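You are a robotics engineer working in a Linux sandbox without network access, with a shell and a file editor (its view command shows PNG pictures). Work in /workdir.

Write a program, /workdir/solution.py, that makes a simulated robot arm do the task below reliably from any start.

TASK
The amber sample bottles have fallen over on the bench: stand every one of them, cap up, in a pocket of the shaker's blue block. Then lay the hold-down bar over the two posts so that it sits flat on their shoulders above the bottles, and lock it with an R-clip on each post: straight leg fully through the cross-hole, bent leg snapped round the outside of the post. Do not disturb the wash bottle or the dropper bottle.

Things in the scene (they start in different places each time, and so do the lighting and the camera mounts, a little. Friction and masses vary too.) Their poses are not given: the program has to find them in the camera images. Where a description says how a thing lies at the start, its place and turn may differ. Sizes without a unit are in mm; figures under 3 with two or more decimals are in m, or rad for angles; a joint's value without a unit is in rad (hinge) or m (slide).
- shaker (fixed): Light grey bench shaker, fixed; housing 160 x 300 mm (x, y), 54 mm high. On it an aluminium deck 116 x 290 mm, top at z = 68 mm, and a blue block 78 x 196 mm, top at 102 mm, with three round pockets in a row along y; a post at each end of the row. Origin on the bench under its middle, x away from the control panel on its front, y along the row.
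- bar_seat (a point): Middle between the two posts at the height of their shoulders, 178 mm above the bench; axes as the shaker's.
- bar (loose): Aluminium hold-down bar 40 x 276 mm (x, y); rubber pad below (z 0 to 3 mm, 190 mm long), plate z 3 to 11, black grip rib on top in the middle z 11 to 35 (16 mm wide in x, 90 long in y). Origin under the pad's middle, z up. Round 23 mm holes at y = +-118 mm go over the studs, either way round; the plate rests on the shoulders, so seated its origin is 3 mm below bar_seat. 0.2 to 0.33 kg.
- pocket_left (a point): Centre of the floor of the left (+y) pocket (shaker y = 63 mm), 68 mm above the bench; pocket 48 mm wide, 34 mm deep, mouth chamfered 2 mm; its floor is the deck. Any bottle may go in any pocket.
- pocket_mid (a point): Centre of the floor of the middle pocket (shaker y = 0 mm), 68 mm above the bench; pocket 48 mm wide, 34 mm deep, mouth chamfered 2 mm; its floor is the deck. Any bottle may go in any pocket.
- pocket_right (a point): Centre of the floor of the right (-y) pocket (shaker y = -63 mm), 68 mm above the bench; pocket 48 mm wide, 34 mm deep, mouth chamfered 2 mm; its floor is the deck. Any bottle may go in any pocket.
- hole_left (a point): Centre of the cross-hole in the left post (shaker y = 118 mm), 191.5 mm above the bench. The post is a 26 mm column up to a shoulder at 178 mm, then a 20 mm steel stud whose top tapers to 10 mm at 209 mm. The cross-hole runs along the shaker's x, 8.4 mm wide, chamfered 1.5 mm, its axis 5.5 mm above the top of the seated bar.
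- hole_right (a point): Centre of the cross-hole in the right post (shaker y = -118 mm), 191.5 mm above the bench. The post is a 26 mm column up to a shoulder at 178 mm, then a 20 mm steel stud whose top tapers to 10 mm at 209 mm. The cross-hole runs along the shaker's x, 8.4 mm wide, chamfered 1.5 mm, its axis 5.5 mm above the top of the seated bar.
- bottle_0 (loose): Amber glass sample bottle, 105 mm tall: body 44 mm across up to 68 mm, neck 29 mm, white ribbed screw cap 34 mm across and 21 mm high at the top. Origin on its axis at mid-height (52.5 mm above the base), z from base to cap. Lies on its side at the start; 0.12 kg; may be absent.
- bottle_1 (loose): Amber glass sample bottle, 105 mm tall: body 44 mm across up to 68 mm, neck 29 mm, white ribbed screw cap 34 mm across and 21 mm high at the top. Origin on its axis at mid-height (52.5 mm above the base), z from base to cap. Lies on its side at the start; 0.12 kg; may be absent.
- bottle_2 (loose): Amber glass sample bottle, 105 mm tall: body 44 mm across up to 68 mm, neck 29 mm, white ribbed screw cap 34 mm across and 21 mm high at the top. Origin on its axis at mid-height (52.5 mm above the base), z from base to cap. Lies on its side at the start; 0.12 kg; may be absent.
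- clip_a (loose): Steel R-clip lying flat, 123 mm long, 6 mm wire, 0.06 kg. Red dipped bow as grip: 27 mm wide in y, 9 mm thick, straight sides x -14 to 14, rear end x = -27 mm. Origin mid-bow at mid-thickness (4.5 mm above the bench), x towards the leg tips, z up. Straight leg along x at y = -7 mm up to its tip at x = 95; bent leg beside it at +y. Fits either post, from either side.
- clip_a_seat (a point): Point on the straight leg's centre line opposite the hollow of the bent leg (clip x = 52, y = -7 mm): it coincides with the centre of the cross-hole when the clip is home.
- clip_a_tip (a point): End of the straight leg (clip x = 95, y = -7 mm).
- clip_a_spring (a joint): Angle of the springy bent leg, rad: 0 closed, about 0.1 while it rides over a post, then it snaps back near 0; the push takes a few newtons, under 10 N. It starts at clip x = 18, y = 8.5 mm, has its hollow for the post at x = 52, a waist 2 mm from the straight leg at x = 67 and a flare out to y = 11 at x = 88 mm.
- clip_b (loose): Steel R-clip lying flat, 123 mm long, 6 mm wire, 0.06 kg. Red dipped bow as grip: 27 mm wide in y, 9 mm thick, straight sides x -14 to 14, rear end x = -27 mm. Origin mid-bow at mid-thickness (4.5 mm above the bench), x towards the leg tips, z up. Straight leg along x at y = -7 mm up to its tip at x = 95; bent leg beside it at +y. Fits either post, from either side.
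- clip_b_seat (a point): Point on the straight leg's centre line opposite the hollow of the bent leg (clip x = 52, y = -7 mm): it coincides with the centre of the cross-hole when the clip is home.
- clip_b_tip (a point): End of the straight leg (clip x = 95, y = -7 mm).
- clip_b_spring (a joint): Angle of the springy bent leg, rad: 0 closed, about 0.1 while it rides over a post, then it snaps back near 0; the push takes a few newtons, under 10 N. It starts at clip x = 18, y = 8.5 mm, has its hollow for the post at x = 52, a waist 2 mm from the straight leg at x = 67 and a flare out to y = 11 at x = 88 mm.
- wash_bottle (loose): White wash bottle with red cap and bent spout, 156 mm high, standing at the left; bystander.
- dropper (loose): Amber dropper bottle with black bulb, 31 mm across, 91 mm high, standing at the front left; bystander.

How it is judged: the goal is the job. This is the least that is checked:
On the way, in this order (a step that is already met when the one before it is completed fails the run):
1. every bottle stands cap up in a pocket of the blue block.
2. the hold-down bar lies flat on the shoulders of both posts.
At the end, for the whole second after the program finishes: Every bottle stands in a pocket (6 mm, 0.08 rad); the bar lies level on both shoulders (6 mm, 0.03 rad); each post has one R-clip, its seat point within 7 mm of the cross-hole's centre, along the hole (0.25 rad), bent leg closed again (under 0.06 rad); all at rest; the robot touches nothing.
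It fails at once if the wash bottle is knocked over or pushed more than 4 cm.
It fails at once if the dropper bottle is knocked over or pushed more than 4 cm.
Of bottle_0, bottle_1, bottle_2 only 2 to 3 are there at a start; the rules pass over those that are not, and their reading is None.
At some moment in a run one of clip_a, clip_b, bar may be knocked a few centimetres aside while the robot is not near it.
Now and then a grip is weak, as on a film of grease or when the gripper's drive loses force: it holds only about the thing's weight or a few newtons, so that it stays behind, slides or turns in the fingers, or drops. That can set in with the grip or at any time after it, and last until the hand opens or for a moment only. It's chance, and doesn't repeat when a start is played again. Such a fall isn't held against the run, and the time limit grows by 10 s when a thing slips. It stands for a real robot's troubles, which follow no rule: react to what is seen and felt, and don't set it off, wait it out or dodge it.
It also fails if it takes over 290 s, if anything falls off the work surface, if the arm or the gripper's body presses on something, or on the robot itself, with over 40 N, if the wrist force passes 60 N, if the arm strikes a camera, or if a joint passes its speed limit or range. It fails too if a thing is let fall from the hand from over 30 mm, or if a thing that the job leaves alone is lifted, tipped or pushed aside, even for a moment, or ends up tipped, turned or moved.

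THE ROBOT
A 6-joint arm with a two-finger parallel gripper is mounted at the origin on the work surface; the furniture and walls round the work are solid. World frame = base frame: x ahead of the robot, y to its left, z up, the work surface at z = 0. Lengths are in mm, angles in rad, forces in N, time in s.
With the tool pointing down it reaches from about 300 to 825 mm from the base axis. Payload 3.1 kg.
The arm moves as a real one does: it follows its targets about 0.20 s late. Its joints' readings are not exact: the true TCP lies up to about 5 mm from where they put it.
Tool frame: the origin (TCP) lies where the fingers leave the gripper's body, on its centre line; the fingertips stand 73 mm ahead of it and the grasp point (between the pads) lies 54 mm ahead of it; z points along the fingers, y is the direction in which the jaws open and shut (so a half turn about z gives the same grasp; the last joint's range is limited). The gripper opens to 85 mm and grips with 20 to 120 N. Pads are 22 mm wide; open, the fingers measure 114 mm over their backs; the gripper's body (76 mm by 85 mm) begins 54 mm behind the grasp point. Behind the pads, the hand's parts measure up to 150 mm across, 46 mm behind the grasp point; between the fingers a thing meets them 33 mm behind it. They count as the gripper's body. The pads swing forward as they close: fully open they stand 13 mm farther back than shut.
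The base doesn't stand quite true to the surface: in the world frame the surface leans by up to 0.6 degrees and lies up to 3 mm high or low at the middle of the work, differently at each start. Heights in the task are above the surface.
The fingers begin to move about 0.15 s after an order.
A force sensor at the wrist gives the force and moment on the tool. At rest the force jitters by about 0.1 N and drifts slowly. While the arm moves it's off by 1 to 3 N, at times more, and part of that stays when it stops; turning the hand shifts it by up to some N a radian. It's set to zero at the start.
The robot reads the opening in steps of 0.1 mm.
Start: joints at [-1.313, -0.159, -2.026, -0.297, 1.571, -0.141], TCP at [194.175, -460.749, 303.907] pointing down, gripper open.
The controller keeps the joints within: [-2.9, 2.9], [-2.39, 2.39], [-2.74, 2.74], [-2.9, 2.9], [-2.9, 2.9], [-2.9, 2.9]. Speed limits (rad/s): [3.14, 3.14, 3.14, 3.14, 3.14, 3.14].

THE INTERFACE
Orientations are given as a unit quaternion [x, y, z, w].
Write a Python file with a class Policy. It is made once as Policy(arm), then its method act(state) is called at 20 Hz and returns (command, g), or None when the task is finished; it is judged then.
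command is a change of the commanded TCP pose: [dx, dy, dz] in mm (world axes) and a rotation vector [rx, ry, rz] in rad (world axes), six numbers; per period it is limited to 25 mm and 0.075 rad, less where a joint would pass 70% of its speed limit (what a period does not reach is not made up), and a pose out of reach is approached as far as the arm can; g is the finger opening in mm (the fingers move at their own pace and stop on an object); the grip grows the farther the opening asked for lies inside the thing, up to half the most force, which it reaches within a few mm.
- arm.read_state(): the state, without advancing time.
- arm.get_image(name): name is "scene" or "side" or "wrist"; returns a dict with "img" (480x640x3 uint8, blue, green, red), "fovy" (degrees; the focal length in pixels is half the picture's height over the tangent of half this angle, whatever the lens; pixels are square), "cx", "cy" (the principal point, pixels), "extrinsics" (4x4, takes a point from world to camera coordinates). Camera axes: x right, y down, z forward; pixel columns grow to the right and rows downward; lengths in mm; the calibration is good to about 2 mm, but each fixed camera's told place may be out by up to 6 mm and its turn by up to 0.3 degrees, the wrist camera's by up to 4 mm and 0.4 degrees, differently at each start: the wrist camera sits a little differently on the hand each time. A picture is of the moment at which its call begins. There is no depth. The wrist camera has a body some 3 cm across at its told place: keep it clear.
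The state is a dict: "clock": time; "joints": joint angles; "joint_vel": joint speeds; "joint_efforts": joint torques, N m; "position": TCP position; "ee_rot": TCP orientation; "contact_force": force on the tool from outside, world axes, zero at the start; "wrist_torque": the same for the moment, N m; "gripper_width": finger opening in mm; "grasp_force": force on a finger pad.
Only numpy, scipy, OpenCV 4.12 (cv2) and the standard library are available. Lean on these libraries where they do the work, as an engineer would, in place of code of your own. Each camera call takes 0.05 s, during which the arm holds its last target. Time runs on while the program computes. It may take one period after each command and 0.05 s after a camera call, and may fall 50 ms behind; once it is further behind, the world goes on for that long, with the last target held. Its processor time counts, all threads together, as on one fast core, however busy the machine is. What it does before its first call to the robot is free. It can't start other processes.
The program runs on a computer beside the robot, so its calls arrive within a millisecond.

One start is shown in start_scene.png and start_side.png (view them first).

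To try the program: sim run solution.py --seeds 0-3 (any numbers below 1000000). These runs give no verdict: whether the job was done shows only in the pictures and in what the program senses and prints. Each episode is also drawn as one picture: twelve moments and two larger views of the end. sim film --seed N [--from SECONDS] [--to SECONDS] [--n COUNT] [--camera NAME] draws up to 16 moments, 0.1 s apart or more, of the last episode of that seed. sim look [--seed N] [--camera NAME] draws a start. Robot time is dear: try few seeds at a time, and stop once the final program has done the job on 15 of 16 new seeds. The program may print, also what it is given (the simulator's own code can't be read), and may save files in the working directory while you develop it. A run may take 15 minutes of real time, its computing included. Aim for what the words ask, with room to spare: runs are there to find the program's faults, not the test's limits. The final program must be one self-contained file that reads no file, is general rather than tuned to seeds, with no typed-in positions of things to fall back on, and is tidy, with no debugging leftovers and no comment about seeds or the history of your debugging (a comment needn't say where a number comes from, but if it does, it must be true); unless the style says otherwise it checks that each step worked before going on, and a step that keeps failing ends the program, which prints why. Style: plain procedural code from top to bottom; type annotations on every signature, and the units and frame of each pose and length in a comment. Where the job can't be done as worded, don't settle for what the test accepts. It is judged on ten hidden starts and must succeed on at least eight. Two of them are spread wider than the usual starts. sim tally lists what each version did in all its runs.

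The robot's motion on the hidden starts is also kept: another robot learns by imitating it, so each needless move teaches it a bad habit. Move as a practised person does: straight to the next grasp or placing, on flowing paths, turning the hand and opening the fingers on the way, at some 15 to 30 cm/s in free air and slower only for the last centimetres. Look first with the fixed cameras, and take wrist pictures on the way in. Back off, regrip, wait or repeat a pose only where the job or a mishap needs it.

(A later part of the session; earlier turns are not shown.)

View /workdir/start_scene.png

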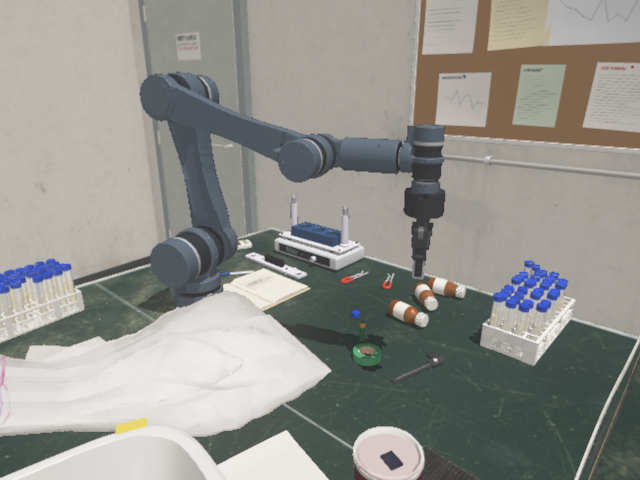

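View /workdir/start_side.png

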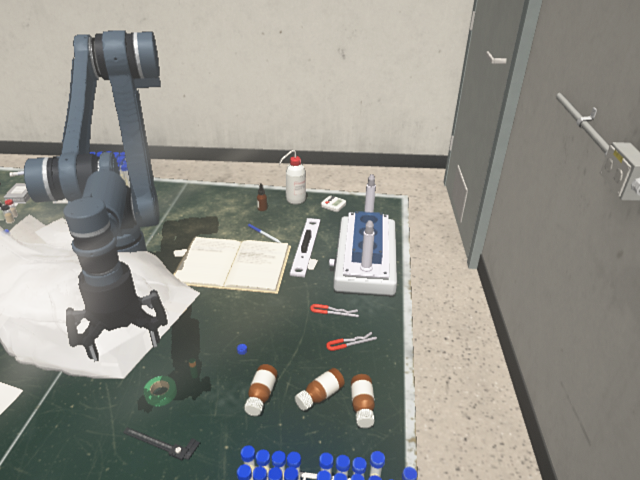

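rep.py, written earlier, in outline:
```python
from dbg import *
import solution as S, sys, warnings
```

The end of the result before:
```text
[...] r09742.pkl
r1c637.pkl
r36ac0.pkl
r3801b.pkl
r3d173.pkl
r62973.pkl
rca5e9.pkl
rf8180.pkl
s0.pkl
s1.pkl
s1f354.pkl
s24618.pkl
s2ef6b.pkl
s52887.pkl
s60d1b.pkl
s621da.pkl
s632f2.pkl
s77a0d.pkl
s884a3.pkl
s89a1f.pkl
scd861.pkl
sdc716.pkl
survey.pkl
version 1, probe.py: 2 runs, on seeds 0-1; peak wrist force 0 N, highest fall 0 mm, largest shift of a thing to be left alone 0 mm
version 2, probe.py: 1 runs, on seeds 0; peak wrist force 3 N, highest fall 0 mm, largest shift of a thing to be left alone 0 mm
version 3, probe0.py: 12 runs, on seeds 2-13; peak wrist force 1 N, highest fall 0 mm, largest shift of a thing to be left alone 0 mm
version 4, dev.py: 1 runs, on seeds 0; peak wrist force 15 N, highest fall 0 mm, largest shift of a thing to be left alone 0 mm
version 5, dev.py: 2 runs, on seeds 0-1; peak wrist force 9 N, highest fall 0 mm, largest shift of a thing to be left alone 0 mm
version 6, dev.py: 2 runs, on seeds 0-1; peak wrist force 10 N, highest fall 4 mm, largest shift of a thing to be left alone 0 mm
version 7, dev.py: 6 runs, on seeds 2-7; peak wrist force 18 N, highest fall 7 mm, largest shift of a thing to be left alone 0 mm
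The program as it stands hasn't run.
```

```bash
cd /workdir && python3 rep.py 3d173 fs 2.5 4.5; echo; python3 rep.py 3d173 fsi 33 37
```

View /workdir/a.png

```text
3.72 v4 bottle find_held_bottle/find_held_bot q=0.21 [ -70.7    0.4   69.4    0.1  -50.6 -180. ] d [ 0.9 -0.1  0.5 -0.   0.5  0. ]
3.72 v4 bottle OVERLAP held q=0.85 [ -64.     0.5   76.7    0.1  -44.6 -180. ] d [10.8 -0.1  0.9 -0.  -5.5  0. ]
2.52 [ 529.8 -291.6   58.6] [  1.1   1.5 -27.7] F [-0.6 -0.8 -0.4] w52.0 g0 take_hold:932 feel_way:697
2.57 [ 529.9 -291.3   51.7] [  1.1   1.1 -24.2] F [-0.7 -0.8 -1. ] w52.0 g0 take_hold:932 feel_way:697
2.62 [ 530.3 -291.    45.9] [  0.7   0.8 -20.5] F [-0.  -0.6 -1.2] w52.0 g0 take_hold:932 feel_way:697
2.67 [ 530.6 -290.8   40.6] [  0.4   0.7 -16.1] F [ 0.4 -0.5 -1.6] w52.0 g0 take_hold:932 feel_way:697
2.72 [ 530.7 -290.6   35.9] [  0.3   0.4 -11.5] F [ 0.3 -0.6 -0.9] w52.0 g0 take_hold:932 feel_way:697
2.77 [ 530.7 -290.3   32.1] [ 0.2  0.1 -7.6] F [ 0.1 -0.9 -0.9] w52.0 g0 take_hold:932 feel_way:697
2.82 [ 530.7 -290.1   29.3] [ 0.2 -0.1 -4.8] F [-0.  -0.7 -0.8] w52.0 g0 take_hold:932 feel_way:697
2.87 [ 530.8 -290.    27.5] [ 0.1 -0.1 -3.1] F [ 0.1 -0.9 -0.8] w52.0 g0 take_hold:932 feel_way:697
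2.92 [ 531.  -290.    26.5] [-0.  -0.1 -2. ] F [-0.1 -0.7 -0.7] w52.0 g0 take_hold:934 close_on:705
2.97 [ 531.1 -290.    25.9] [-0.1 -0.1 -1.4] F [ 0.1 -0.9 -0.7] w52.0 g0 take_hold:934 close_on:705
3.02 [ 531.2 -290.    25.4] [-0.2 -0.2 -1. ] F [-0.  -0.9 -0.5] w52.0 g0 take_hold:934 close_on:705
3.07 [ 531.2 -290.    25.2] [-0.2 -0.2 -0.7] F [-0.1 -0.9 -0.3] w52.0 g0 take_hold:934 close_on:705
3.12 [ 531.2 -289.9   25. ] [-0.3 -0.2 -0.5] F [-0.  -0.7 -0.5] w46.1 g0 take_hold:934 close_on:705
3.17 [ 531.2 -289.9   24.9] [-0.3 -0.3 -0.4] F [ 0.  -0.7 -0.5] w38.7 g0 take_hold:934 close_on:705
3.22 [ 531.3 -289.9   24.9] [-0.3 -0.3 -0.4] F [-0.4 -0.9  2. ] w32.0 g61 take_hold:934 close_on:705
3.27 [ 531.4 -289.9   25. ] [-0.5 -0.3  1.3] F [-0.5 -1.1  1.2] w32.0 g60 stand_bottle:1122 lift:985
3.32 [ 531.4 -289.9   25. ] [-0.5 -0.2  6.2] F [-0.2 -0.7  1. ] w32.0 g60 stand_bottle:1122 lift:985
3.37 [ 531.4 -289.9   25. ] [-0.5 -0.2 13.7] F [-0.5 -0.8  1. ] w32.0 g60 stand_bottle:1122 lift:985
3.42 [ 531.4 -289.9   25. ] [-0.5 -0.2 23.2] F [-0.3 -0.8  0.9] w32.0 g60 stand_bottle:1122 lift:985
3.47 [ 531.  -289.5   24.9] [-0.  -0.6 34.1] F [ 1.  -1.9 -0.6] w33.1 g21 stand_bottle:1122 lift:985
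3.52 [ 529.3 -288.    26.1] [ 1.6 -2.2 44.5] F [-0.2 -0.7 -2.6] w33.3 g18 stand_bottle:1122 lift:985
3.57 [ 528.3 -286.7   30.7] [ 2.6 -2.9 52. ] F [-0.6 -0.2 -1.8] w33.3 g18 stand_bottle:1127 run_until:644
3.62 [ 527.9 -286.4   37.7] [ 2.8 -1.6 56.8] F [ 0.1 -0.6 -2.7] w31.8 g62 stand_bottle:1127 run_until:644
3.67 [ 528.  -286.6   46.8] [ 2.4  1.2 59. ] F [ 0.2 -0.9 -2. ] w31.8 g62 stand_bottle:1127 run_until:644
3.72 [ 528.4 -286.9   57.3] [ 2.   1.5 48.2] F [ 0.5 -1.1 -1.8] w31.8 g62 put_back:1003 feel_way:697
3.82 [ 528.5 -287.5   79.2] [ 1.9  2.1 25.4] F [ 1.  -0.6 -0.4] w31.8 g62 put_back:1003 feel_way:697
3.87 [ 528.9 -287.3   87.7] [ 1.5  1.8 15.4] F [-0.1 -0.5 -0.5] w31.8 g62 put_back:1003 feel_way:697
3.92 [ 529.1 -286.5   93.2] [1.3 0.8 7.9] F [ 0.4 -0.4 -0.2] w31.8 g62 put_back:1003 feel_way:697
3.97 [ 529.4 -285.5   96.5] [ 1.  -0.3  2.2] F [ 0.1 -0.5 -0.7] w31.8 g62 put_back:1003 feel_way:697
4.02 [ 529.5 -285.1   98.1] [ 1.  -0.9 -2.3] F [ 0.3 -0.7 -1.2] w31.8 g62 put_back:1003 feel_way:697
4.07 [ 529.4 -285.2   98.5] [ 1.1 -0.9 -6. ] F [-0.  -1.1 -1.3] w31.8 g62 put_back:1003 feel_way:697
4.12 [ 529.3 -285.    98.2] [ 1.2 -1.4 -9.2] F [-0.1 -0.7 -2. ] w31.8 g62 put_back:1003 feel_way:697
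4.17 [ 529.4 -285.    98.3] [  1.2  -1.6 -13.2] F [-0.5 -0.  -1.9] w31.8 g62 put_back:1003 feel_way:697
4.22 [ 530.3 -286.    98.7] [  0.3  -0.9 -17.7] F [ 0.4 -0.6 -1.3] w31.8 g62 put_back:1003 feel_way:697
4.27 [ 531.5 -287.1   98.1] [ -0.9   0.  -21.3] F [ 0.6 -0.8 -0.7] w31.8 g62 put_back:1003 feel_way:697
4.32 [ 532.2 -287.8   95.6] [ -1.5   0.5 -23.2] F [ 0.3 -1.  -1.2] w31.8 g62 put_back:1003 feel_way:697
4.37 [ 532.4 -288.1   92. ] [ -1.7   0.5 -24.1] F [ 0.1 -1.4 -0.8] w31.8 g62 put_back:1003 feel_way:697
4.42 [ 532.2 -287.8   87.3] [ -1.5  -0.1 -23.8] F [ 0.2 -0.3 -1.3] w31.8 g62 put_back:1003 feel_way:697
4.47 [ 531.9 -287.3   82.2] [ -1.2  -0.8 -23.2] F [ 0.1 -0.6 -1.2] w31.8 g62 put_back:1003 feel_way:697

34.32 v28 shaker measure_shaker/thread_clip/loc q=0.94 [588.8 114.9  -3.4   0.8  -0.    0.1] d [ 0.  -0.  -0.  -0.1 -0.   0. ]
35.02 v29 clip_o find_held/measure_held/thread_ q=0.59 [  -0.3    0.    17.1   -0.    -4.7 -180. ] d [-0.3 -0.  -0.5  0.5  4.6  0. ]
35.02 v29 clip_o find_held/measure_held/thread_ q=0.49 [  -1.1    0.1   16.7    0.6   -0.1 -180. ] d [-1.1 -0.  -0.1 -0.2 -0.   0. ]
35.02 v29 clip_o find_held/measure_held/thread_ q=0.05 [ -2.6   0.2  13.8   6.4 -86.8 173.6] d [-0.3 -0.1  0.   0.1 -1.2  0. ]
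35.02 v29 clip_o find_held/measure_held/thread_ q=0.06 [ -2.4   0.1  14.9   2.1 -80.4 178. ] d [ 0.4 -0.1  0.   0.1  0.3  0. ]
35.02 v29 clip_o find_held/measure_held/thread_ q=0.05 [ -1.7   0.1  16.9   1.2 -73.1 178.9] d [ 2.2 -0.   0.1  0.1  1.   0. ]
35.02 v29 clip_o find_held/measure_held/thread_ q=0.11 [ -0.6   0.2  18.5   1.4 -64.1 178.8] d [ 3.7 -0.2  0.1 -0.1  0.   0. ]
35.02 v29 clip_o find_held/measure_held/thread_ q=0.13 [  -1.6    0.1   16.2   -0.8  -53.  -179.3] d [ 1.  -0.1  0.   0.9 -3.1  0. ]
35.02 v29 clip_o find_held/measure_held/thread_ q=0.20 [  -2.     0.    15.6   -0.8  -47.4 -179.4] d [-0.2 -0.  -0.   1.  -0.7  0. ]
35.02 v29 clip_o find_held/measure_held/thread_ q=0.29 [  -1.6    0.    16.    -0.4  -38.  -179.7] d [ 0.1 -0.   0.   0.8 -2.1  0. ]
35.02 v29 clip_o find_held/measure_held/thread_ q=0.30 [ -2.3  -0.   15.6   0.1 -31.1 180. ] d [-1.1  0.1  0.   0.4 -1.   0. ]
35.02 v29 clip_o find_held/measure_held/thread_ q=0.50 [   1.9    0.    17.7   -1.   -16.5 -179.6] d [ 3.2  0.1 -0.   1.4 -7.6  0. ]
35.02 v29 clip_o find_held/measure_held/thread_ q=0.55 [   1.2    0.1   16.9   -0.4  -10.1 -179.8] d [ 2.  -0.   0.1  0.9 -6.  -0. ]
35.02 v29 clip_o find_held/measure_held/thread_ q=0.60 [  -0.3    0.    17.2   -0.1   -5.  -179.9] d [ 0.1 -0.  -0.6  0.6 -3.1  0. ]
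35.02 v29 clip_o find_held/measure_held/thread_ q=0.59 [  -0.3    0.    17.1   -0.    -4.6 -179.9] d [-0.3 -0.  -0.5  0.5  4.6  0. ]
35.02 v29 clip_o find_held/measure_held/thread_ q=0.62 [  -0.7    0.    16.9    0.4   -2.1 -179.9] d [-1.1 -0.  -0.2  0.1 10.   0. ]
35.02 v29 clip_o find_held/measure_held/thread_ q=0.35 [  -1.2    0.    17.     1.    12.5 -179.7] d [-2.  -0.   0.  -0.5  3.4 -0. ]
35.02 v29 clip_o find_held/measure_held/thread_ q=0.30 [   1.4    0.1   16.3    1.6   20.9 -179.3] d [ 0.3 -0.  -0.  -1.   3.   0. ]
35.02 v29 clip_o find_held/measure_held/thread_ q=0.19 [   0.7   -0.1   16.6    1.1   29.2 -179.4] d [-0.8  0.1 -0.  -0.5  2.7  0. ]
35.02 v29 clip_o find_held/measure_held/thread_ q=0.10 [   1.2    0.    16.3    0.7   40.9 -179.5] d [-0.6  0.   0.  -0.1 -1.   0. ]
35.02 v29 clip_o find_held/measure_held/thread_ q=0.06 [   1.     0.    16.6    1.1   47.6 -179.2] d [-1.3 -0.   0.1 -0.2  0.3  0. ]
35.02 v29 clip_o find_held/measure_held/thread_ q=0.01 [   2.4    0.1   15.3    0.9   57.4 -179.2] d [ 0.3 -0.  -0.1  0.  -1.5 -0. ]
35.02 v29 clip_o find_held/measure_held/thread_ q=0.03 [   2.3   -1.    15.1    0.5   63.3 -179.5] d [-0.   1.1 -0.   0.3  0.6  0. ]
35.02 v29 clip_o find_held/measure_held/thread_ q=0.05 [   2.5   -0.    14.7    0.6   68.8 -179.4] d [0.1 0.1 0.  0.3 3.1 0. ]
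35.02 v29 clip_o find_held/measure_held/thread_ q=0.08 [   2.4    0.2   15.9    4.7   82.4 -175.4] d [-1.4 -0.2 -0.1 -0.2 -2.5 -0. ]
35.02 v29 clip_o find_held/measure_held/thread_ q=0.09 [   2.6   -0.2   12.5   12.2   87.1 -167.8] d [ 1.5  0.2  0.1 -0.1  0.7 -0. ]
35.02 v29 clip_o find_held/measure_held/thread_ q=0.26 [ -13.7   -0.    16.6    0.3   -1.8 -180. ] d [ 0.3  0.1 -0.   0.2  1.7  0. ]
35.02 v29 clip_o find_held/measure_held/thread_ q=0.31 [ -14.3   -0.9   23.5    0.6    0.8 -179.9] d [-0.4  0.9  0.1 -0.2 -0.9  0. ]
35.02 v29 clip_o find_held/measure_held/thread_ q=0.64 [  -0.4    0.    17.1    0.    -4.4 -179.9] d [ 6.6  0.  -0.5  0.4  4.2  0. ]
35.02 v29 clip_o find_held/measure_held/thread_ q=0.61 [  -3.6   -0.8   23.2   -0.    -9.2 -180. ] d [3.4 0.8 0.4 0.5 9.  0. ]
35.02 v29 clip_o find_held/measure_held/thread_ q=0.59 [  -0.3    0.    17.1   -0.    -4.6 -179.9] d [-0.3 -0.  -0.5  0.5  4.6  0. ]
35.02 v29 clip_o find_held/measure_held/thread_ q=0.49 [  -0.8   -0.6   23.6    0.4   -0.7 -180. ] d [-0.8  0.6  0.   0.1  0.6  0. ]
35.02 v29 clip_o find_held/measure_held/thread_ q=0.56 [   0.     0.1   16.6   -0.    -4.1 -180. ] d [-7.  -0.1 -0.1  0.5  4.   0. ]
35.02 v29 clip_o find_held/measure_held/thread_ q=0.40 [   7.1   -0.6   23.6    0.3   -2.4 -179.9] d [0.1 0.6 0.  0.2 2.3 0. ]
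35.02 v29 shaker measure_shaker/thread_clip/loc q=0.93 [588.7 114.9  -3.4   0.8  -0.    0.1] d [-0.2 -0.  -0.  -0.  -0.  -0. ]
35.62 v30 clip_o find_held/measure_held/thread_ q=0.56 [  -0.2    0.    16.9   -0.    -5.4 -180. ] d [ 0.9  0.  -0.3  0.6  5.4  0. ]
35.62 v30 clip_o find_held/measure_held/thread_ q=0.45 [  -1.3    0.    16.6    0.8   -0.1 -180. ] d [-0.2  0.   0.  -0.1  0.   0. ]
35.62 v30 clip_o find_held/measure_held/thread_ q=0.06 [ -2.7   0.3  12.3  10.3 -86.9 169.8] d [-0.7 -0.3 -0.   0.1 -1.1  0. ]
35.62 v30 clip_o find_held/measure_held/thread_ q=0.06 [ -2.6   0.1  14.6   3.4 -80.6 176.7] d [ 1.2 -0.   0.   0.1  0.6  0. ]
35.62 v30 clip_o find_held/measure_held/thread_ q=0.06 [ -1.9  -0.   16.6   1.9 -73.4 178.2] d [3.  0.1 0.1 0.1 1.3 0. ]
35.62 v30 clip_o find_held/measure_held/thread_ q=0.08 [ -3.   -0.   14.    1.8 -64.8 178.4] d [-0.2  0.1  0.  -0.1  0.7  0. ]
35.62 v30 clip_o find_held/measure_held/thread_ q=0.11 [ -2.7  -0.1  14.8   1.9 -56.1 178.4] d [ 0.3  0.2  0.  -0.4  0.   0. ]
35.62 v30 clip_o find_held/measure_held/thread_ q=0.16 [  -2.8   -0.1   14.9   -0.1  -46.9 -179.9] d [-0.1  0.2  0.   0.7 -1.2  0. ]
35.62 v30 clip_o find_held/measure_held/thread_ q=0.27 [  -4.     0.1   14.1   -0.3  -37.2 -179.7] d [-1.9 -0.1  0.   0.9 -2.9 -0. ]
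35.62 v30 clip_o find_held/measure_held/thread_ q=0.30 [  -3.     0.2   15.2   -0.2  -31.8 -179.8] d [-0.8 -0.1  0.   0.8 -0.3  0. ]
35.62 v30 clip_o find_held/measure_held/thread_ q=0.55 [  -1.1    0.1   16.3   -0.9  -16.5 -179.6] d [ 1.   0.   0.1  1.5 -7.6  0. ]
35.62 v30 clip_o find_held/measure_held/thread_ q=0.54 [   1.     0.    17.2   -0.5  -11.7 -179.8] d [ 2.9  0.1 -0.1  1.1 -4.4  0. ]
35.62 v30 clip_o find_held/measure_held/thread_ q=0.61 [  -0.4    0.    17.2   -0.1   -6.2 -179.9] d [ 1.2  0.1 -0.6  0.7 -1.9  0. ]
35.62 v30 clip_o find_held/measure_held/thread_ q=0.57 [  -0.2    0.    17.    -0.    -5.5 -180. ] d [ 0.9  0.  -0.3  0.7  5.4  0. ]
35.62 v30 clip_o find_held/measure_held/thread_ q=0.49 [  -1.2    0.    16.9    0.6   -1.5 -179.9] d [-0.5  0.  -0.   0.1  9.4  0. ]
35.62 v30 clip_o find_held/measure_held/thread_ q=0.35 [  -1.7   -0.    17.2    1.    11.2 -179.7] d [-1.4  0.1  0.1 -0.3  4.7  0. ]
35.62 v30 clip_o find_held/measure_held/thread_ q=0.32 [  -0.     0.1   16.8    1.6   21.8 -179.3] d [-0.  -0.   0.1 -0.8  2.1  0. ]
35.62 v30 clip_o find_held/measure_held/thread_ q=0.24 [   3.     0.3   15.3    2.2   31.3 -178.8] d [ 3.  -0.2 -0.  -1.2  0.5  0. ]
35.62 v30 clip_o find_held/measure_held/thread_ q=0.10 [   0.6   -0.1   17.     0.8   40.4 -179.4] d [-0.4  0.2  0.   0.  -0.5 -0. ]
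35.62 v30 clip_o find_held/measure_held/thread_ q=0.08 [   0.5   -0.    17.3    1.2   44.8 -179.1] d [-1.   0.1  0.1 -0.2  3.1  0. ]
35.62 v30 clip_o find_held/measure_held/thread_ q=0.02 [   1.6    0.6   16.5    1.2   56.2 -179. ] d [-0.  -0.5 -0.1  0.  -0.3 -0. ]
35.62 v30 clip_o find_held/measure_held/thread_ q=0.07 [   2.    -1.2   16.2    1.    63.9 -179. ] d [-0.   1.2 -0.1  0.2  0.   0. ]
35.62 v30 clip_o find_held/measure_held/thread_ q=0.08 [   2.     0.2   16.9    3.2   75.  -176.9] d [-1.  -0.2 -0.1 -0.2 -3.1 -0. ]
35.62 v30 clip_o find_held/measure_held/thread_ q=0.06 [   2.4   -0.    15.6    4.6   80.4 -175.5] d [ 0.   0.1 -0.  -0.1 -0.6 -0. ]
35.62 v30 clip_o find_held/measure_held/thread_ q=0.08 [   2.6    0.2   15.2   23.4   88.1 -156.5] d [-0.  -0.2 -0.  -0.1 -0.4 -0. ]
35.62 v30 clip_o find_held/measure_held/thread_ q=0.28 [ -14.2   -0.1   16.7    0.3   -3.6 -180. ] d [ 0.9  0.2 -0.   0.3  3.5  0. ]
35.62 v30 clip_o find_held/measure_held/thread_ q=0.24 [ -15.    -0.8   23.7    0.4   -1.4 -180. ] d [ 0.2  0.9 -0.   0.2  1.3 -0. ]
35.62 v30 clip_o find_held/measure_held/thread_ q=0.31 [  -6.4    0.    16.7    0.5   -2.1 -180. ] d [ 1.7  0.1 -0.   0.2  2.  -0. ]
35.62 v30 clip_o find_held/measure_held/thread_ q=0.54 [  -4.    -0.8   23.4    0.    -9.5 -180. ] d [4.1 1.  0.2 0.6 9.4 0. ]
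35.62 v30 clip_o find_held/measure_held/thread_ q=0.57 [  -0.2    0.    17.    -0.    -5.5 -180. ] d [ 0.9  0.  -0.3  0.7  5.4  0. ]
35.62 v30 clip_o find_held/measure_held/thread_ q=0.48 [  -1.4   -0.6   23.7    0.4   -2.6 -180. ] d [-0.3  0.7  0.   0.3  2.5  0. ]
35.62 v30 clip_o find_held/measure_held/thread_ q=0.48 [   0.2    0.1   16.6    0.    -4.5 -179.9] d [-5.6 -0.1  0.   0.6  4.4  0. ]
35.62 v30 clip_o find_held/measure_held/thread_ q=0.40 [   7.6   -0.6   23.7    0.3   -4.  -179.9] d [ 1.7  0.7 -0.   0.4  3.9  0. ]
33.02 [561.9 -97.5 190.6] [-16.7  49.5  51.2] F [-2.5 -0.5 -0.8] w24.4 g62 thread_clip:1269 run_until:644
33.07 [558.7 -88.  202.1] [-18.   52.6  43.4] F [-1.7 -0.6 -0.6] w24.4 g62 thread_clip:1269 run_until:644
33.12 [555.1 -77.7 212.3] [-19.1  55.4  34.4] F [-2.4 -0.1 -0.4] w24.4 g62 thread_clip:1269 run_until:644
33.17 [551.6 -66.9 221.4] [-20.5  57.9  25.3] F [-2.2 -0.1 -1.3] w24.4 g62 thread_clip:1269 run_until:644
33.22 [548.9 -55.7 230.6] [-22.7  60.4  16.1] F [-2.2 -0.2 -1.3] w24.4 g62 thread_clip:1269 run_until:644
33.27 [545.7 -43.9 237.9] [-24.5  62.4   8.8] F [-1.3 -0.4  0.8] w24.4 g62 thread_clip:1269 run_until:644
33.32 [541.2 -31.3 241.4] [-25.1  63.8   5.3] F [-2.  -1.7  0.9] w24.4 g62 thread_clip:1269 run_until:644
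33.37 [536.3 -18.2 243. ] [-25.2  64.9   3.7] F [-1.2 -0.9 -0.7] w24.4 g62 thread_clip:1269 run_until:644
33.42 [531.4  -4.9 244.2] [-25.5  65.6   2.5] F [-1.2 -0.4 -1.5] w24.4 g62 thread_clip:1269 run_until:644
33.47 [526.5   8.7 245. ] [-25.6  66.1   1.7] F [-1.6 -0.7 -0.4] w24.4 g62 thread_clip:1269 run_until:644
33.52 [521.5  22.4 245.4] [-25.7  66.2   1.3] F [-1.5 -0.3  0.3] w24.4 g62 thread_clip:1269 run_until:644
33.57 [516.5  36.3 245.7] [-25.6  66.    1. ] F [-0.8 -0.7  0. ] w24.4 g62 thread_clip:1269 run_until:644
33.62 [511.4  50.3 245.9] [-25.4  65.5   0.8] F [-0.6  0.1 -1.3] w24.4 g62 thread_clip:1269 run_until:644
33.67 [506.4  64.2 246. ] [-25.2  64.7   0.7] F [-0.5  0.5 -2. ] w24.4 g62 thread_clip:1269 run_until:644
33.72 [501.4  78.  246.1] [-24.7  63.5   0.6] F [-0.4  1.2 -1.2] w24.4 g62 thread_clip:1269 run_until:644
33.77 [496.5  91.7 246.2] [-24.2  62.    0.6] F [-0.6 -0.2 -0.9] w24.4 g62 thread_clip:1269 run_until:644
33.82 [491.6 105.2 246.2] [-23.5  60.2   0.5] F [-2.4  1.1 -1. ] w24.4 g62 thread_clip:1269 run_until:644
33.87 [486.8 118.3 246.2] [-22.7  58.    0.5] F [-2.   1.5 -1.3] w24.4 g62 thread_clip:1269 run_until:644
33.92 [482.1 131.2 246.2] [-21.8  55.5   0.5] F [-1.4  0.3 -1.8] w24.4 g62 thread_clip:1269 run_until:644
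33.97 [477.6 143.6 246.2] [-20.7  52.7   0.5] F [-1.3  0.6 -1.2] w24.4 g62 thread_clip:1269 run_until:644
34.02 [473.1 155.7 246.2] [-19.1  49.3  -1.2] F [-1.3 -0.8 -0.5] w24.4 g62 thread_clip:1272 run_until:644
34.07 [468.8 167.4 246.2] [-16.7  45.6  -5.6] F [-1.2 -0.2 -1. ] w24.4 g62 thread_clip:1272 run_until:644
34.12 [464.6 178.6 246.1] [-13.7  41.3 -11.7] F [-0.5  0.1 -1. ] w24.4 g62 thread_clip:1272 run_until:644
34.17 [460.  189.2 245.6] [ -9.9  36.6 -18.4] F [-1.  -0.1 -1.6] w24.4 g62 thread_clip:1272 run_until:644
34.22 [456.1 199.6 244.7] [ -6.2  31.1 -24.5] F [-1.3  0.1 -0.4] w24.4 g62 thread_clip:1272 run_until:644
34.27 [452.8 210.2 242.1] [ -3.  24. -28.] F [-2.3  0.4 -0.9] w24.4 g62 thread_clip:1272 run_until:644
34.32 [451.1 217.2 237.7] [ -0.4  19.4 -27.8] F [-1.  -0.5 -1.3] w24.4 g62 thread_clip:1276 catch_up:676
34.42 [448.2 229.1 226.5] [  5.1   8.6 -18.2] F [-2.3  0.8 -2.5] w24.4 g62 thread_clip:1276 catch_up:676
34.47 [447.7 232.8 222.2] [  9.2   4.9 -14.3] F [-2.2  0.7 -1.3] w24.4 g62 thread_clip:1276 catch_up:676
34.52 [448.3 235.6 218.5] [ 12.9   2.2 -11.1] F [-2.   0.9 -0.8] w24.4 g62 thread_clip:1276 catch_up:676
34.57 [449.6 237.3 215.1] [16.1  0.6 -8.2] F [-1.8  0.6 -1.6] w24.4 g62 thread_clip:1276 catch_up:676
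34.62 [451.3 237.7 211.7] [18.5  0.2 -5.3] F [-1.3  0.3 -0.4] w24.4 g62 thread_clip:1276 catch_up:676
34.67 [452.5 237.9 207.1] [20.4  0.1 -1.2] F [-1.7  0.1 -2.1] w24.4 g62 thread_clip:1276 catch_up:676
34.72 [455.  238.7 204.6] [19.7 -0.6  1.2] F [-2.3  0.3 -2.7] w24.4 g62 thread_clip:1276 catch_up:676
34.77 [459.2 239.3 204.6] [15.7 -1.2  1.2] F [-2.3  0.7 -1.5] w24.4 g62 thread_clip:1276 catch_up:676
34.82 [463.5 239.5 205. ] [11.4 -1.4  0.8] F [-1.3  0.5 -1.1] w24.4 g62 thread_clip:1276 catch_up:676
34.87 [466.9 239.4 205. ] [ 8.  -1.3  0.7] F [-1.5  0.2 -1.3] w24.4 g62 thread_clip:1276 catch_up:676
34.92 [469.4 239.1 204.9] [ 5.4 -1.   0.8] F [-1.2  0.3 -1.1] w24.4 g62 thread_clip:1276 catch_up:676
34.97 [471.3 238.7 205. ] [ 3.6 -0.6  0.8] F [-1.3  0.5 -1.1] w24.4 g62 thread_clip:1276 catch_up:676
35.02 [472.5 238.4 205.1] [ 3.4 -0.3  0.6] F [-2.5  0.5 -1.3] w24.4 g62 thread_clip:1284 feel_way:697
35.17 [473.8 238.4 205.2] [ 4.1 -0.3  0.3] F [-3.9  0.1 -1.2] w24.4 g62 thread_clip:1284 feel_way:697
35.23 [474.  238.5 205.1] [ 5.7 -0.4  0.2] F [-4.6 -0.4 -1.1] w24.4 g62 thread_clip:1284 feel_way:697
35.27 [474.3 238.7 205. ] [ 6.7 -0.5  0.4] F [-8.  -0.1 -0.6] w24.4 g62 thread_clip:1284 feel_way:697
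35.33 [474.7 238.9 204.4] [ 0.  -0.8  0.9] F [-12.5   0.1   0.5] w24.4 g62 pull_back:595 run_until:644
35.38 [475.1 239.2 203.7] [-1.6 -1.1  2. ] F [-18.2  -0.6   1.7] w24.4 g62 glide:650 run_until:644
35.42 [475.2 239.2 203. ] [-4.2 -1.1  3.5] F [-17.1  -0.2   0.7] w24.4 g62 glide:650 run_until:644
35.48 [475.3 239.3 203.4] [-7.  -1.3  3.9] F [-18.6  -1.    2.1] w24.4 g62 glide:650 run_until:644
35.52 [475.2 239.2 203.4] [-8.3 -1.2  4.5] F [-16.2  -0.2  -0.1] w24.4 g62 glide:650 run_until:644
35.58 [475.2 239.1 205. ] [-8.3 -1.1  2.8] F [-13.5   0.4  -0. ] w24.4 g62 glide:650 run_until:644
35.62 [474.9 238.7 206.8] [-8.1 -0.7  1.3] F [-6.2  0.4 -1.9] w24.4 g61 glide:650 run_until:644
35.73 [473.8 237.7 209.3] [-7.9  0.2 -0.5] F [-1.3 -0.1 -0.7] w24.4 g62 glide:650 run_until:644
35.77 [472.8 237.4 209.5] [-9.4  0.5 -0. ] F [-1.6  0.2 -1.3] w24.4 g62 glide:650 run_until:644
35.83 [471.6 237.1 209.4] [-13.    0.7   0.7] F [-1.5  0.2 -1.2] w24.4 g62 glide:650 run_until:644
35.88 [470.  236.9 209.3] [-16.2   0.7   1.4] F [-1.5  0.2 -1.4] w24.4 g62 glide:650 run_until:644
35.92 [467.9 236.8 209.4] [-16.7   0.8   1.5] F [-1.5  1.1 -1.2] w24.4 g62 glide:650 run_until:644
35.98 [465.1 236.4 209.8] [-14.1   1.2   1.1] F [-1.2  0.5 -0.7] w24.4 g62 glide:650 run_until:644
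36.02 [462.  236.1 210.4] [-10.9   1.5   2.4] F [-1.3  0.5 -1.2] w24.4 g62 glide:650 run_until:644
36.08 [458.8 236.3 210.9] [-7.8  1.3  6.8] F [-1.9  0.4 -1.1] w24.4 g62 glide:650 run_until:644
36.12 [456.2 236.7 211.3] [-4.9  0.3 14. ] F [-1.8  0.5 -1.2] w24.4 g62 travel:926 run_until:644
36.17 [454.2 236.9 212. ] [-2.1 -2.  22.9] F [-1.8  0.7 -1.7] w24.4 g62 travel:926 run_until:644
36.23 [452.6 236.9 213.7] [ 0.9 -5.  32.3] F [-1.1  0.6 -0.9] w24.4 g62 travel:926 run_until:644
36.27 [450.2 236.1 214.9] [ 5.1 -8.6 43.1] F [-2.2  0.6 -2.4] w24.4 g62 travel:926 run_until:644
36.33 [448.9 235.5 218.8] [  8.8 -13.4  51.6] F [-1.9  0.4 -2.9] w24.4 g62 travel:926 run_until:644
36.38 [448.9 235.2 226.5] [ 11.5 -19.5  56. ] F [-1.7  0.6 -2.5] w24.4 g62 travel:926 run_until:644
36.42 [449.6 234.5 236.2] [ 14.  -26.1  57.6] F [-2.9  1.9 -1.9] w24.4 g62 travel:926 run_until:644
36.48 [451.4 231.  246.7] [ 15.7 -31.   57.1] F [-1.7 -0.4 -1. ] w24.4 g62 travel:926 run_until:644
36.52 [453.6 226.8 257.8] [ 17.4 -35.8  54.1] F [-1.6  0.4 -1.2] w24.4 g62 travel:926 run_until:644
36.58 [456.3 221.5 269.1] [ 19.  -40.3  48.4] F [-2.9  0.9 -1.1] w24.4 g62 travel:926 run_until:644
36.62 [459.4 215.1 280. ] [ 20.4 -44.4  39.9] F [-3.3  1.3 -0.7] w24.4 g62 travel:926 run_until:644
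36.67 [462.8 207.8 290. ] [ 21.8 -48.3  30. ] F [-2.6  1.3 -0.4] w24.4 g62 travel:926 run_until:644
36.73 [466.6 199.6 298.5] [ 23.1 -51.8  21.5] F [-2.5  1.1  0.1] w24.4 g62 travel:926 run_until:644
36.77 [470.6 190.6 305. ] [ 24.3 -55.   15. ] F [-2.5  0.3 -0.5] w24.4 g62 travel:926 run_until:644
36.83 [474.8 180.9 309.3] [ 25.5 -57.8  10.7] F [-2.5  0.3 -0.5] w24.4 g62 travel:926 run_until:644
36.88 [479.  170.3 312.1] [ 26.9 -60.3   7.9] F [-2.6  0.3 -0.7] w24.4 g62 travel:926 run_until:644
36.92 [483.5 159.3 315. ] [ 28.1 -62.5   5. ] F [-2.4  0.2 -1.1] w24.4 g62 travel:926 run_until:644
36.98 [488.6 147.8 317.4] [ 28.8 -64.5   2.6] F [-1.9  0.6 -0.7] w24.4 g62 travel:926 run_until:644
```

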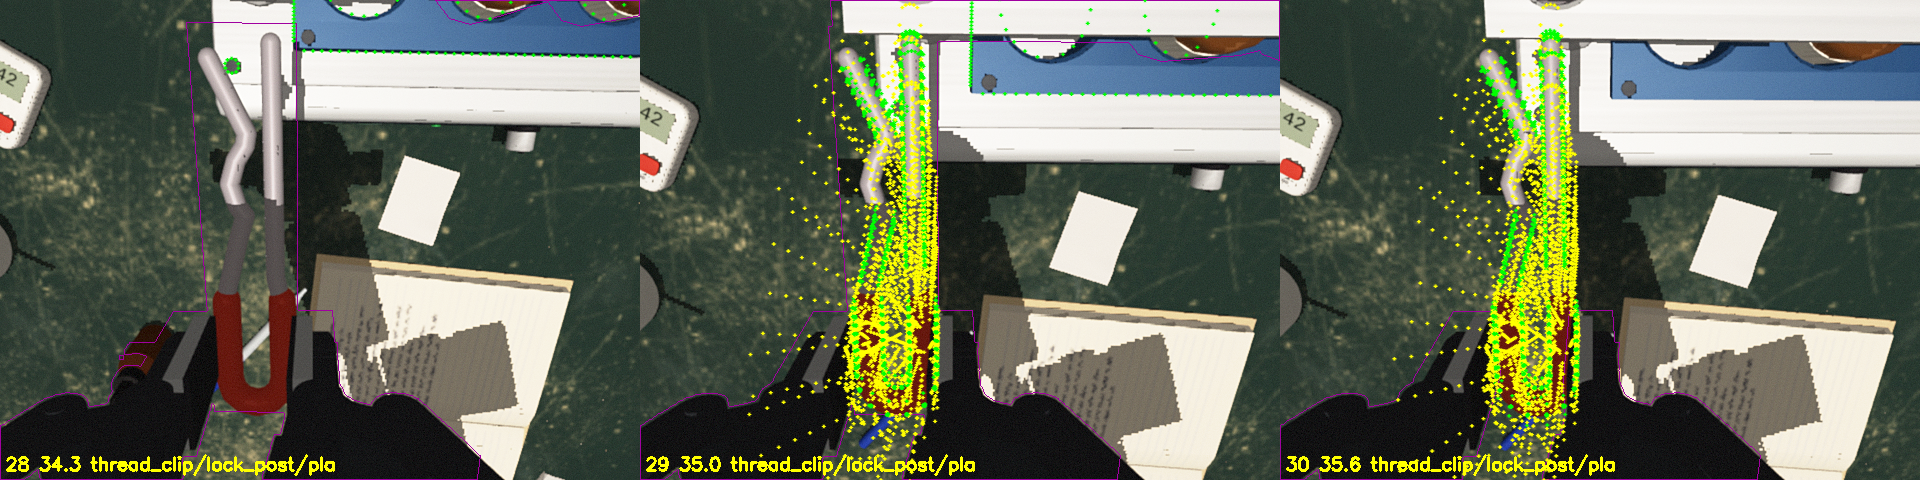

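```bash
cd /workdir && python3 rep.py 3d173 s 30.5 33.1 | cut -c1-130; python3 rep.py 3d173 f 29 34.5; python3 - <<'E'
import pickle,glob,numpy as np
for f in sorted(glob.glob('d/r*.pkl')):
    L=pickle.load(open(f,'rb'));o=[]
    for (s,*_),g in zip(L['st'],L['grip']):
        if g and s['grasp_force']<50: o.append((round(s['clock'],2),g[0][:2],round(s['grasp_force']),s['gripper_width']))
    print(f,o)
E
```

```bash
cd /workdir && for i in 09742 1c637 f8180 3d173 3801b 36ac0 ca5e9 62973; do echo == $i; python3 - $i <<'E'
from rep import *
for v in sorted(set(f[0] for f in L['fits'] if f[1]=='clip_outline' and 'find_held' in f[2])):
    fs=[f for f in L['fits'] if f[0]==v and 'find_held' in f[2]][:2]
    h=np.linalg.inv(L['views'][v][6])
    print(round(L['views'][v][0],1),L['views'][v][2][:12],[(show(h@f[4])[[0,1,2,3,4]].round(1).tolist(),round(f[5],2)) for f in fs])
E
done
```

```text
30.52 [ 589.9 -124.2  179.2] [ -4.7 -23.  -74.7] F [-1.6 -0.1 -1.5] w45.0 g0 pick_up:964 run_until:644
30.57 [ 589.6 -132.2  165. ] [ -5.4 -14.  -73.1] F [-1.  -0.8 -0.8] w45.0 g0 glide:650 run_until:644
30.67 [ 588.  -144.   136.9] [ -6.2  -0.  -56.8] F [-1.4 -0.3 -1.6] w45.0 g0 glide:650 run_until:644
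30.72 [ 588.  -145.6  126.3] [ -8.4   3.7 -56.1] F [-1.7  0.2 -0.1] w45.0 g0 glide:650 run_until:644
30.77 [ 588.1 -147.2  116.8] [ -9.6   6.3 -55.3] F [-1.5 -0.9  0.7] w45.0 g0 glide:650 run_until:644
30.87 [ 585.4 -146.6   95.7] [ -6.7   5.7 -42.8] F [-1.4  0.8 -1.6] w45.0 g0 take_hold:932 feel_way:697
30.92 [ 584.2 -146.2   87.8] [ -5.5   5.2 -43.2] F [-1.7 -0.2 -1. ] w45.0 g0 take_hold:932 feel_way:697
30.97 [ 583.8 -146.    81. ] [ -5.    5.  -44.3] F [-2.1  0.2  0.1] w45.0 g0 take_hold:932 feel_way:697
31.02 [ 583.3 -145.8   73.4] [ -4.4   4.8 -43.1] F [-1.7  0.9 -0.1] w45.0 g0 take_hold:932 feel_way:697
31.07 [ 582.8 -145.6   65.4] [ -4.    4.7 -39.6] F [-1.4 -0.1 -0.4] w45.0 g0 take_hold:932 feel_way:697
31.12 [ 582.6 -145.5   57.5] [ -3.7   4.5 -35.7] F [-1.8  0.1 -0.5] w45.0 g0 take_hold:932 feel_way:697
31.17 [ 582.3 -145.5   50. ] [ -3.4   4.5 -31.4] F [-2.1 -0.  -0.7] w45.0 g0 take_hold:932 feel_way:697
31.22 [ 582.1 -145.4   43.5] [ -3.3   4.4 -26.5] F [-2.1  0.6 -0.9] w45.0 g0 take_hold:932 feel_way:697
31.27 [ 582.1 -145.4   37.9] [ -3.2   4.4 -21.1] F [-1.9  0.5 -0.9] w45.0 g0 take_hold:932 feel_way:697
31.32 [ 581.8 -145.3   32.8] [ -3.    4.3 -16.1] F [-1.5 -0.2 -0.9] w45.0 g0 take_hold:932 feel_way:697
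31.37 [ 581.  -145.    28.1] [ -2.2   4.  -11.3] F [-1.3  0.3 -1.5] w45.0 g0 take_hold:932 feel_way:697
31.42 [ 580.3 -144.7   24.6] [-1.4  3.7 -7.8] F [-1.8  0.3 -1.1] w45.0 g0 take_hold:932 feel_way:697
31.47 [ 579.9 -144.5   22.3] [-1.   3.5 -5.5] F [-1.7  0.3 -1.1] w45.0 g0 take_hold:932 feel_way:697
31.52 [ 579.6 -144.1   20.7] [-0.8  3.1 -3.9] F [-1.7  0.4 -1. ] w45.0 g0 take_hold:932 feel_way:697
31.57 [ 579.5 -143.5   19.6] [-0.6  2.5 -2.8] F [-1.7  0.1 -0.6] w45.0 g0 take_hold:932 feel_way:697
31.62 [ 579.4 -142.9   18.8] [-0.5  2.  -2.1] F [-1.8  0.2 -0.6] w45.0 g0 take_hold:934 close_on:705
31.67 [ 579.3 -142.5   18.3] [-0.4  1.5 -1.5] F [-1.7  0.2 -0.5] w45.0 g0 take_hold:934 close_on:705
31.72 [ 579.2 -142.1   17.9] [-0.3  1.1 -1.1] F [-1.6 -0.  -0.6] w45.0 g0 take_hold:934 close_on:705
31.77 [ 579.1 -141.8   17.6] [-0.3  0.8 -0.8] F [-1.7 -0.2 -0.6] w45.0 g0 take_hold:934 close_on:705
31.82 [ 579.1 -141.5   17.4] [-0.2  0.6 -0.6] F [-1.8  0.1 -0.7] w39.1 g0 take_hold:934 close_on:705
31.87 [ 579.  -141.4   17.2] [-0.2  0.4 -0.5] F [-1.8  0.1 -0.9] w31.7 g0 take_hold:934 close_on:705
31.92 [ 579.1 -141.3   17.3] [-0.3  0.3 -0.5] F [-3.4  0.4  3.8] w24.8 g55 take_hold:934 close_on:705
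31.97 [ 579.3 -141.3   17.4] [-0.4  0.3  0.6] F [-1.4 -0.3  2. ] w24.7 g60 thread_clip:1265 lift:985
32.02 [ 579.3 -141.3   17.5] [-0.5  0.3  4.2] F [-1.7 -0.   0.4] w24.7 g59 thread_clip:1265 lift:985
32.07 [ 579.3 -141.3   17.5] [-0.4  0.3 10. ] F [-1.6  0.1  0.5] w24.7 g59 thread_clip:1265 lift:985
32.12 [ 579.3 -141.3   17.5] [-0.4  0.3 17.8] F [-1.7 -0.1  0.8] w24.7 g59 thread_clip:1265 lift:985
32.17 [ 578.8 -141.1   17.2] [ 0.   0.1 27.4] F [-1.3  0.  -0.4] w26.0 g27 thread_clip:1265 lift:985
32.22 [ 577.6 -140.6   18.4] [ 1.2 -0.3 37.2] F [-2.3  0.1 -2.5] w26.0 g27 thread_clip:1265 lift:985
32.27 [ 577.2 -140.4   22.5] [ 1.6 -0.5 45.2] F [-1.3  0.4 -2.3] w26.0 g26 thread_clip:1265 lift:985
32.32 [ 577.2 -140.5   29.2] [ 1.6 -0.5 51.7] F [-1.1 -0.  -1.9] w24.4 g62 thread_clip:1266 run_until:644
32.37 [ 576.7 -140.3   36.7] [ 1.9 -0.  58.2] F [-2.  -0.4 -1.6] w24.4 g62 thread_clip:1269 run_until:644
32.47 [ 575.5 -139.7   54.2] [ 2.4  1.5 55.2] F [-2.4 -0.2 -0.8] w24.4 g62 thread_clip:1269 run_until:644
32.52 [ 575.5 -139.6   62.8] [ 1.2  4.6 61.5] F [-1.6 -0.3 -2. ] w24.4 g62 thread_clip:1269 run_until:644
32.57 [ 574.8 -139.3   71.5] [ 0.2  8.8 67.8] F [-1.3 -0.6 -2.7] w24.4 g62 thread_clip:1269 run_until:644
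32.62 [ 574.4 -138.5   82.2] [-1.3 13.6 72. ] F [-1.5 -1.1 -2.5] w24.4 g62 thread_clip:1269 run_until:644
32.67 [ 574.1 -136.9   94.6] [-3.5 18.6 74.1] F [-1.1 -0.4 -1.3] w24.4 g62 thread_clip:1269 run_until:644
32.72 [ 573.6 -134.4  108.2] [-5.8 23.8 74.5] F [-1.2 -0.1 -1.3] w24.4 g62 thread_clip:1269 run_until:644
32.77 [ 572.7 -130.8  122.2] [-7.9 28.8 73.6] F [-1.6  0.2 -1.2] w24.4 g62 thread_clip:1269 run_until:644
32.82 [ 571.3 -126.1  136.5] [-10.   33.5  71.5] F [-1.9  0.  -0.3] w24.4 g62 thread_clip:1269 run_until:644
32.87 [ 569.6 -120.4  150.7] [-11.9  38.   68.1] F [-2.6 -0.4 -1.7] w24.4 g62 thread_clip:1269 run_until:644
32.92 [ 567.4 -113.7  164.7] [-13.7  42.2  63.6] F [-2.  -1.1 -1. ] w24.4 g62 thread_clip:1269 run_until:644
32.97 [ 564.9 -106.   178. ] [-15.3  46.   58. ] F [-1.9 -1.8 -1.3] w24.4 g62 thread_clip:1269 run_until:644
33.02 [561.9 -97.5 190.6] [-16.7  49.5  51.2] F [-2.5 -0.5 -0.8] w24.4 g62 thread_clip:1269 run_until:644
33.07 [558.7 -88.  202.1] [-18.   52.6  43.4] F [-1.7 -0.6 -0.6] w24.4 g62 thread_clip:1269 run_until:644
30.57 v25 clip_o sight_loose/pick_up/thread_cli q=0.99 [ 578.5 -140.9    0.6    6.6    0.    -0. ] d [-2.6  0.6 -3.9 -1.1  0.  -0. ]
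30.57 v25 clip_o sight_loose/pick_up/thread_cli q=0.54 [ 579.  -141.     1.7    5.1    0.   180. ] d [-0.2 -0.2  2.8  2.6 -0.  -0. ]
30.77 v26 clip_o pick_up/thread_clip/lock_post q=1.00 [ 578.8 -141.     0.8    6.5    0.    -0. ] d [ 0.3 -0.1  0.2 -0.1  0.   0. ]
32.37 v27 clip_o find_held/measure_held/check_g q=1.00 [  -0.4    0.    17.     0.1   -3.6 -180. ] d [-0.  -0.4 -0.4 -0.1  3.5 -0. ]
32.37 v27 clip_o find_held/measure_held/check_g q=0.88 [   0.     0.    16.6    0.5   -0.1 -180. ] d [ 0.4 -0.4 -0.  -0.5  0.  -0. ]
34.32 v28 shaker measure_shaker/thread_clip/loc q=0.94 [588.8 114.9  -3.4   0.8  -0.    0.1] d [ 0.  -0.  -0.  -0.1 -0.   0. ]
d/r09742.pkl [(12.9, 'bo', 49, 32.239999999999995), (12.95, 'bo', 17, 33.279999999999994), (13.0, 'bo', 15, 33.279999999999994), (13.05, 'bo', 15, 33.279999999999994), (13.1, 'bo', 13, 33.279999999999994), (13.15, 'bo', 11, 33.279999999999994)]
d/r1c637.pkl []
d/r36ac0.pkl [(39.98, 'cl', 19, 26.389999999999997), (40.02, 'cl', 8, 26.649999999999995), (40.08, 'cl', 8, 26.649999999999995)]
d/r3801b.pkl [(40.85, 'cl', 6, 26.779999999999998)]
d/r3d173.pkl [(3.47, 'bo', 21, 33.15), (3.52, 'bo', 18, 33.279999999999994), (3.57, 'bo', 18, 33.279999999999994), (32.17, 'cl', 27, 26.0), (32.22, 'cl', 27, 26.0), (32.27, 'cl', 26, 26.0)]
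d/r62973.pkl []
d/rca5e9.pkl [(21.92, 'bo', 25, 33.019999999999996), (21.97, 'bo', 18, 33.279999999999994), (22.02, 'bo', 16, 33.279999999999994), (22.07, 'bo', 16, 33.279999999999994), (22.12, 'bo', 15, 33.279999999999994), (22.17, 'bo', 13, 33.279999999999994), (22.22, 'bo', 9, 33.279999999999994), (28.07, 'bo', 48, 32.37), (28.12, 'bo', 29, 32.88999999999999), (28.17, 'bo', 28, 32.88999999999999), (28.22, 'bo', 27, 32.88999999999999), (28.27, 'bo', 26, 32.88999999999999), (28.32, 'bo', 24, 32.88999999999999), (28.37, 'bo', 21, 32.88999999999999), (28.42, 'bo', 9, 31.849999999999998)]
d/rf8180.pkl [(5.88, 'bo', 15, 33.41), (39.18, 'cl', 16, 26.52), (39.23, 'cl', 2, 26.909999999999997), (39.28, 'cl', 1, 26.909999999999997), (39.33, 'cl', 0, 23.139999999999997)]
```

```text
== 09742
51.1 check_held/l [([0.1, -0.0, 16.4, 0.5, -0.1], 0.96)]
53.5 check_held/l [([-0.0, -0.0, 16.4, 0.5, -0.2], 0.88)]
59.8 check_held/l [([0.1, -0.0, 16.6, 0.1, -0.1], 0.99)]
61.6 check_held/l [([-0.0, -0.0, 16.6, 0.1, -0.2], 0.9)]
== 1c637
28.5 check_held/l [([0.0, 0.0, 16.6, 0.1, -0.1], 0.93)]
31.3 check_held/l [([0.2, 0.0, 16.5, -0.0, -0.1], 0.86)]
37.6 check_held/l [([0.1, 0.0, 16.7, -0.2, -0.1], 1.0)]
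39.1 check_held/l [([-0.0, 0.1, 16.8, -0.3, -0.1], 0.83)]
== f8180
42.1 check_grip/t [([-0.1, -0.0, 16.1, -0.0, -1.4], 0.91), ([-0.0, -0.1, 16.6, 0.2, -0.1], 0.84)]
44.7 thread_clip/ [([-0.1, 0.0, 16.1, 0.0, -1.4], 0.76), ([0.0, -0.0, 16.6, 0.2, -0.1], 0.71)]
== 3d173
32.4 check_grip/t [([-0.4, 0.0, 17.0, 0.1, -3.6], 1.0), ([0.0, 0.0, 16.6, 0.5, -0.1], 0.88)]
35.0 thread_clip/ [([-0.3, 0.0, 17.1, -0.0, -4.7], 0.59), ([-1.1, 0.1, 16.7, 0.6, -0.1], 0.49)]
35.6 thread_clip/ [([-0.2, 0.0, 16.9, -0.0, -5.4], 0.56), ([-1.3, 0.0, 16.6, 0.8, -0.1], 0.45)]
43.5 check_grip/t [([-1.0, 0.0, 17.4, 0.1, -0.1], 1.0), ([-1.0, 0.0, 17.4, 0.1, -0.2], 1.0)]
46.1 thread_clip/ [([-0.9, 0.0, 17.5, -0.0, -1.0], 0.64), ([-1.0, 0.0, 17.4, 0.1, -0.2], 0.66)]
== 3801b
45.0 check_grip/t [([0.3, 0.0, 16.6, -0.2, -2.4], 0.99), ([-0.1, 0.0, 16.5, 0.0, -0.1], 0.91)]
47.6 thread_clip/ [([0.3, 0.1, 16.6, -0.2, -2.3], 0.88), ([-0.0, 0.1, 16.4, 0.1, -0.1], 0.81)]
== 36ac0
40.2 check_grip/t [([0.1, -0.0, 16.8, 0.0, -4.0], 0.96), ([0.0, -0.0, 16.5, 0.4, -0.1], 0.8)]
42.8 thread_clip/ [([0.4, -0.0, 16.9, -0.0, -4.8], 0.84), ([-0.5, -0.0, 16.6, 0.5, -0.1], 0.63)]
50.6 check_grip/t [([-0.2, -0.0, 16.6, -0.1, -0.9], 0.97), ([-0.3, -0.0, 16.6, 0.0, -0.1], 0.96)]
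53.2 thread_clip/ [([0.1, 0.0, 16.6, -0.1, -1.6], 0.81), ([-0.0, 0.0, 16.5, 0.0, -0.1], 0.82)]
59.4 check_grip/t [([0.1, -0.0, 16.7, -0.2, -0.8], 0.96), ([-0.0, -0.0, 16.6, -0.1, -0.1], 0.97)]
60.9 thread_clip/ [([0.4, -0.0, 17.0, -0.4, -2.3], 0.85), ([0.1, -0.0, 16.6, -0.2, -0.1], 0.85)]
== ca5e9
56.7 check_grip/t [([0.4, -0.2, 16.2, -0.3, -1.9], 0.99), ([0.2, -0.2, 16.4, -0.1, -0.1], 1.0)]
58.9 thread_clip/ [([0.4, -0.1, 16.5, -0.4, -2.2], 0.9), ([0.1, -0.1, 16.3, -0.0, -0.2], 0.87)]
65.0 check_grip/t [([0.5, -0.2, 16.4, -0.1, -1.7], 0.99), ([0.2, -0.2, 16.4, 0.2, -0.1], 0.99)]
66.6 thread_clip/ [([0.5, -0.1, 16.6, -0.2, -2.3], 0.93), ([0.1, -0.1, 16.4, 0.0, -0.1], 0.83)]
== 62973
33.4 check_grip/t [([0.4, 0.0, 16.9, -0.4, -1.0], 1.0), ([0.3, 0.0, 16.7, -0.3, -0.1], 1.0)]
36.0 thread_clip/ [([0.5, 0.1, 16.8, -0.3, -0.9], 0.71), ([0.4, 0.1, 16.8, -0.2, -0.1], 0.67)]
42.5 check_grip/t [([0.4, 0.0, 16.7, -0.6, -1.0], 1.0), ([0.3, 0.0, 16.6, -0.5, -0.1], 1.0)]
44.1 thread_clip/ [([0.3, 0.0, 16.9, -0.7, -1.3], 0.75), ([0.2, 0.1, 16.7, -0.6, -0.1], 0.74)]
```

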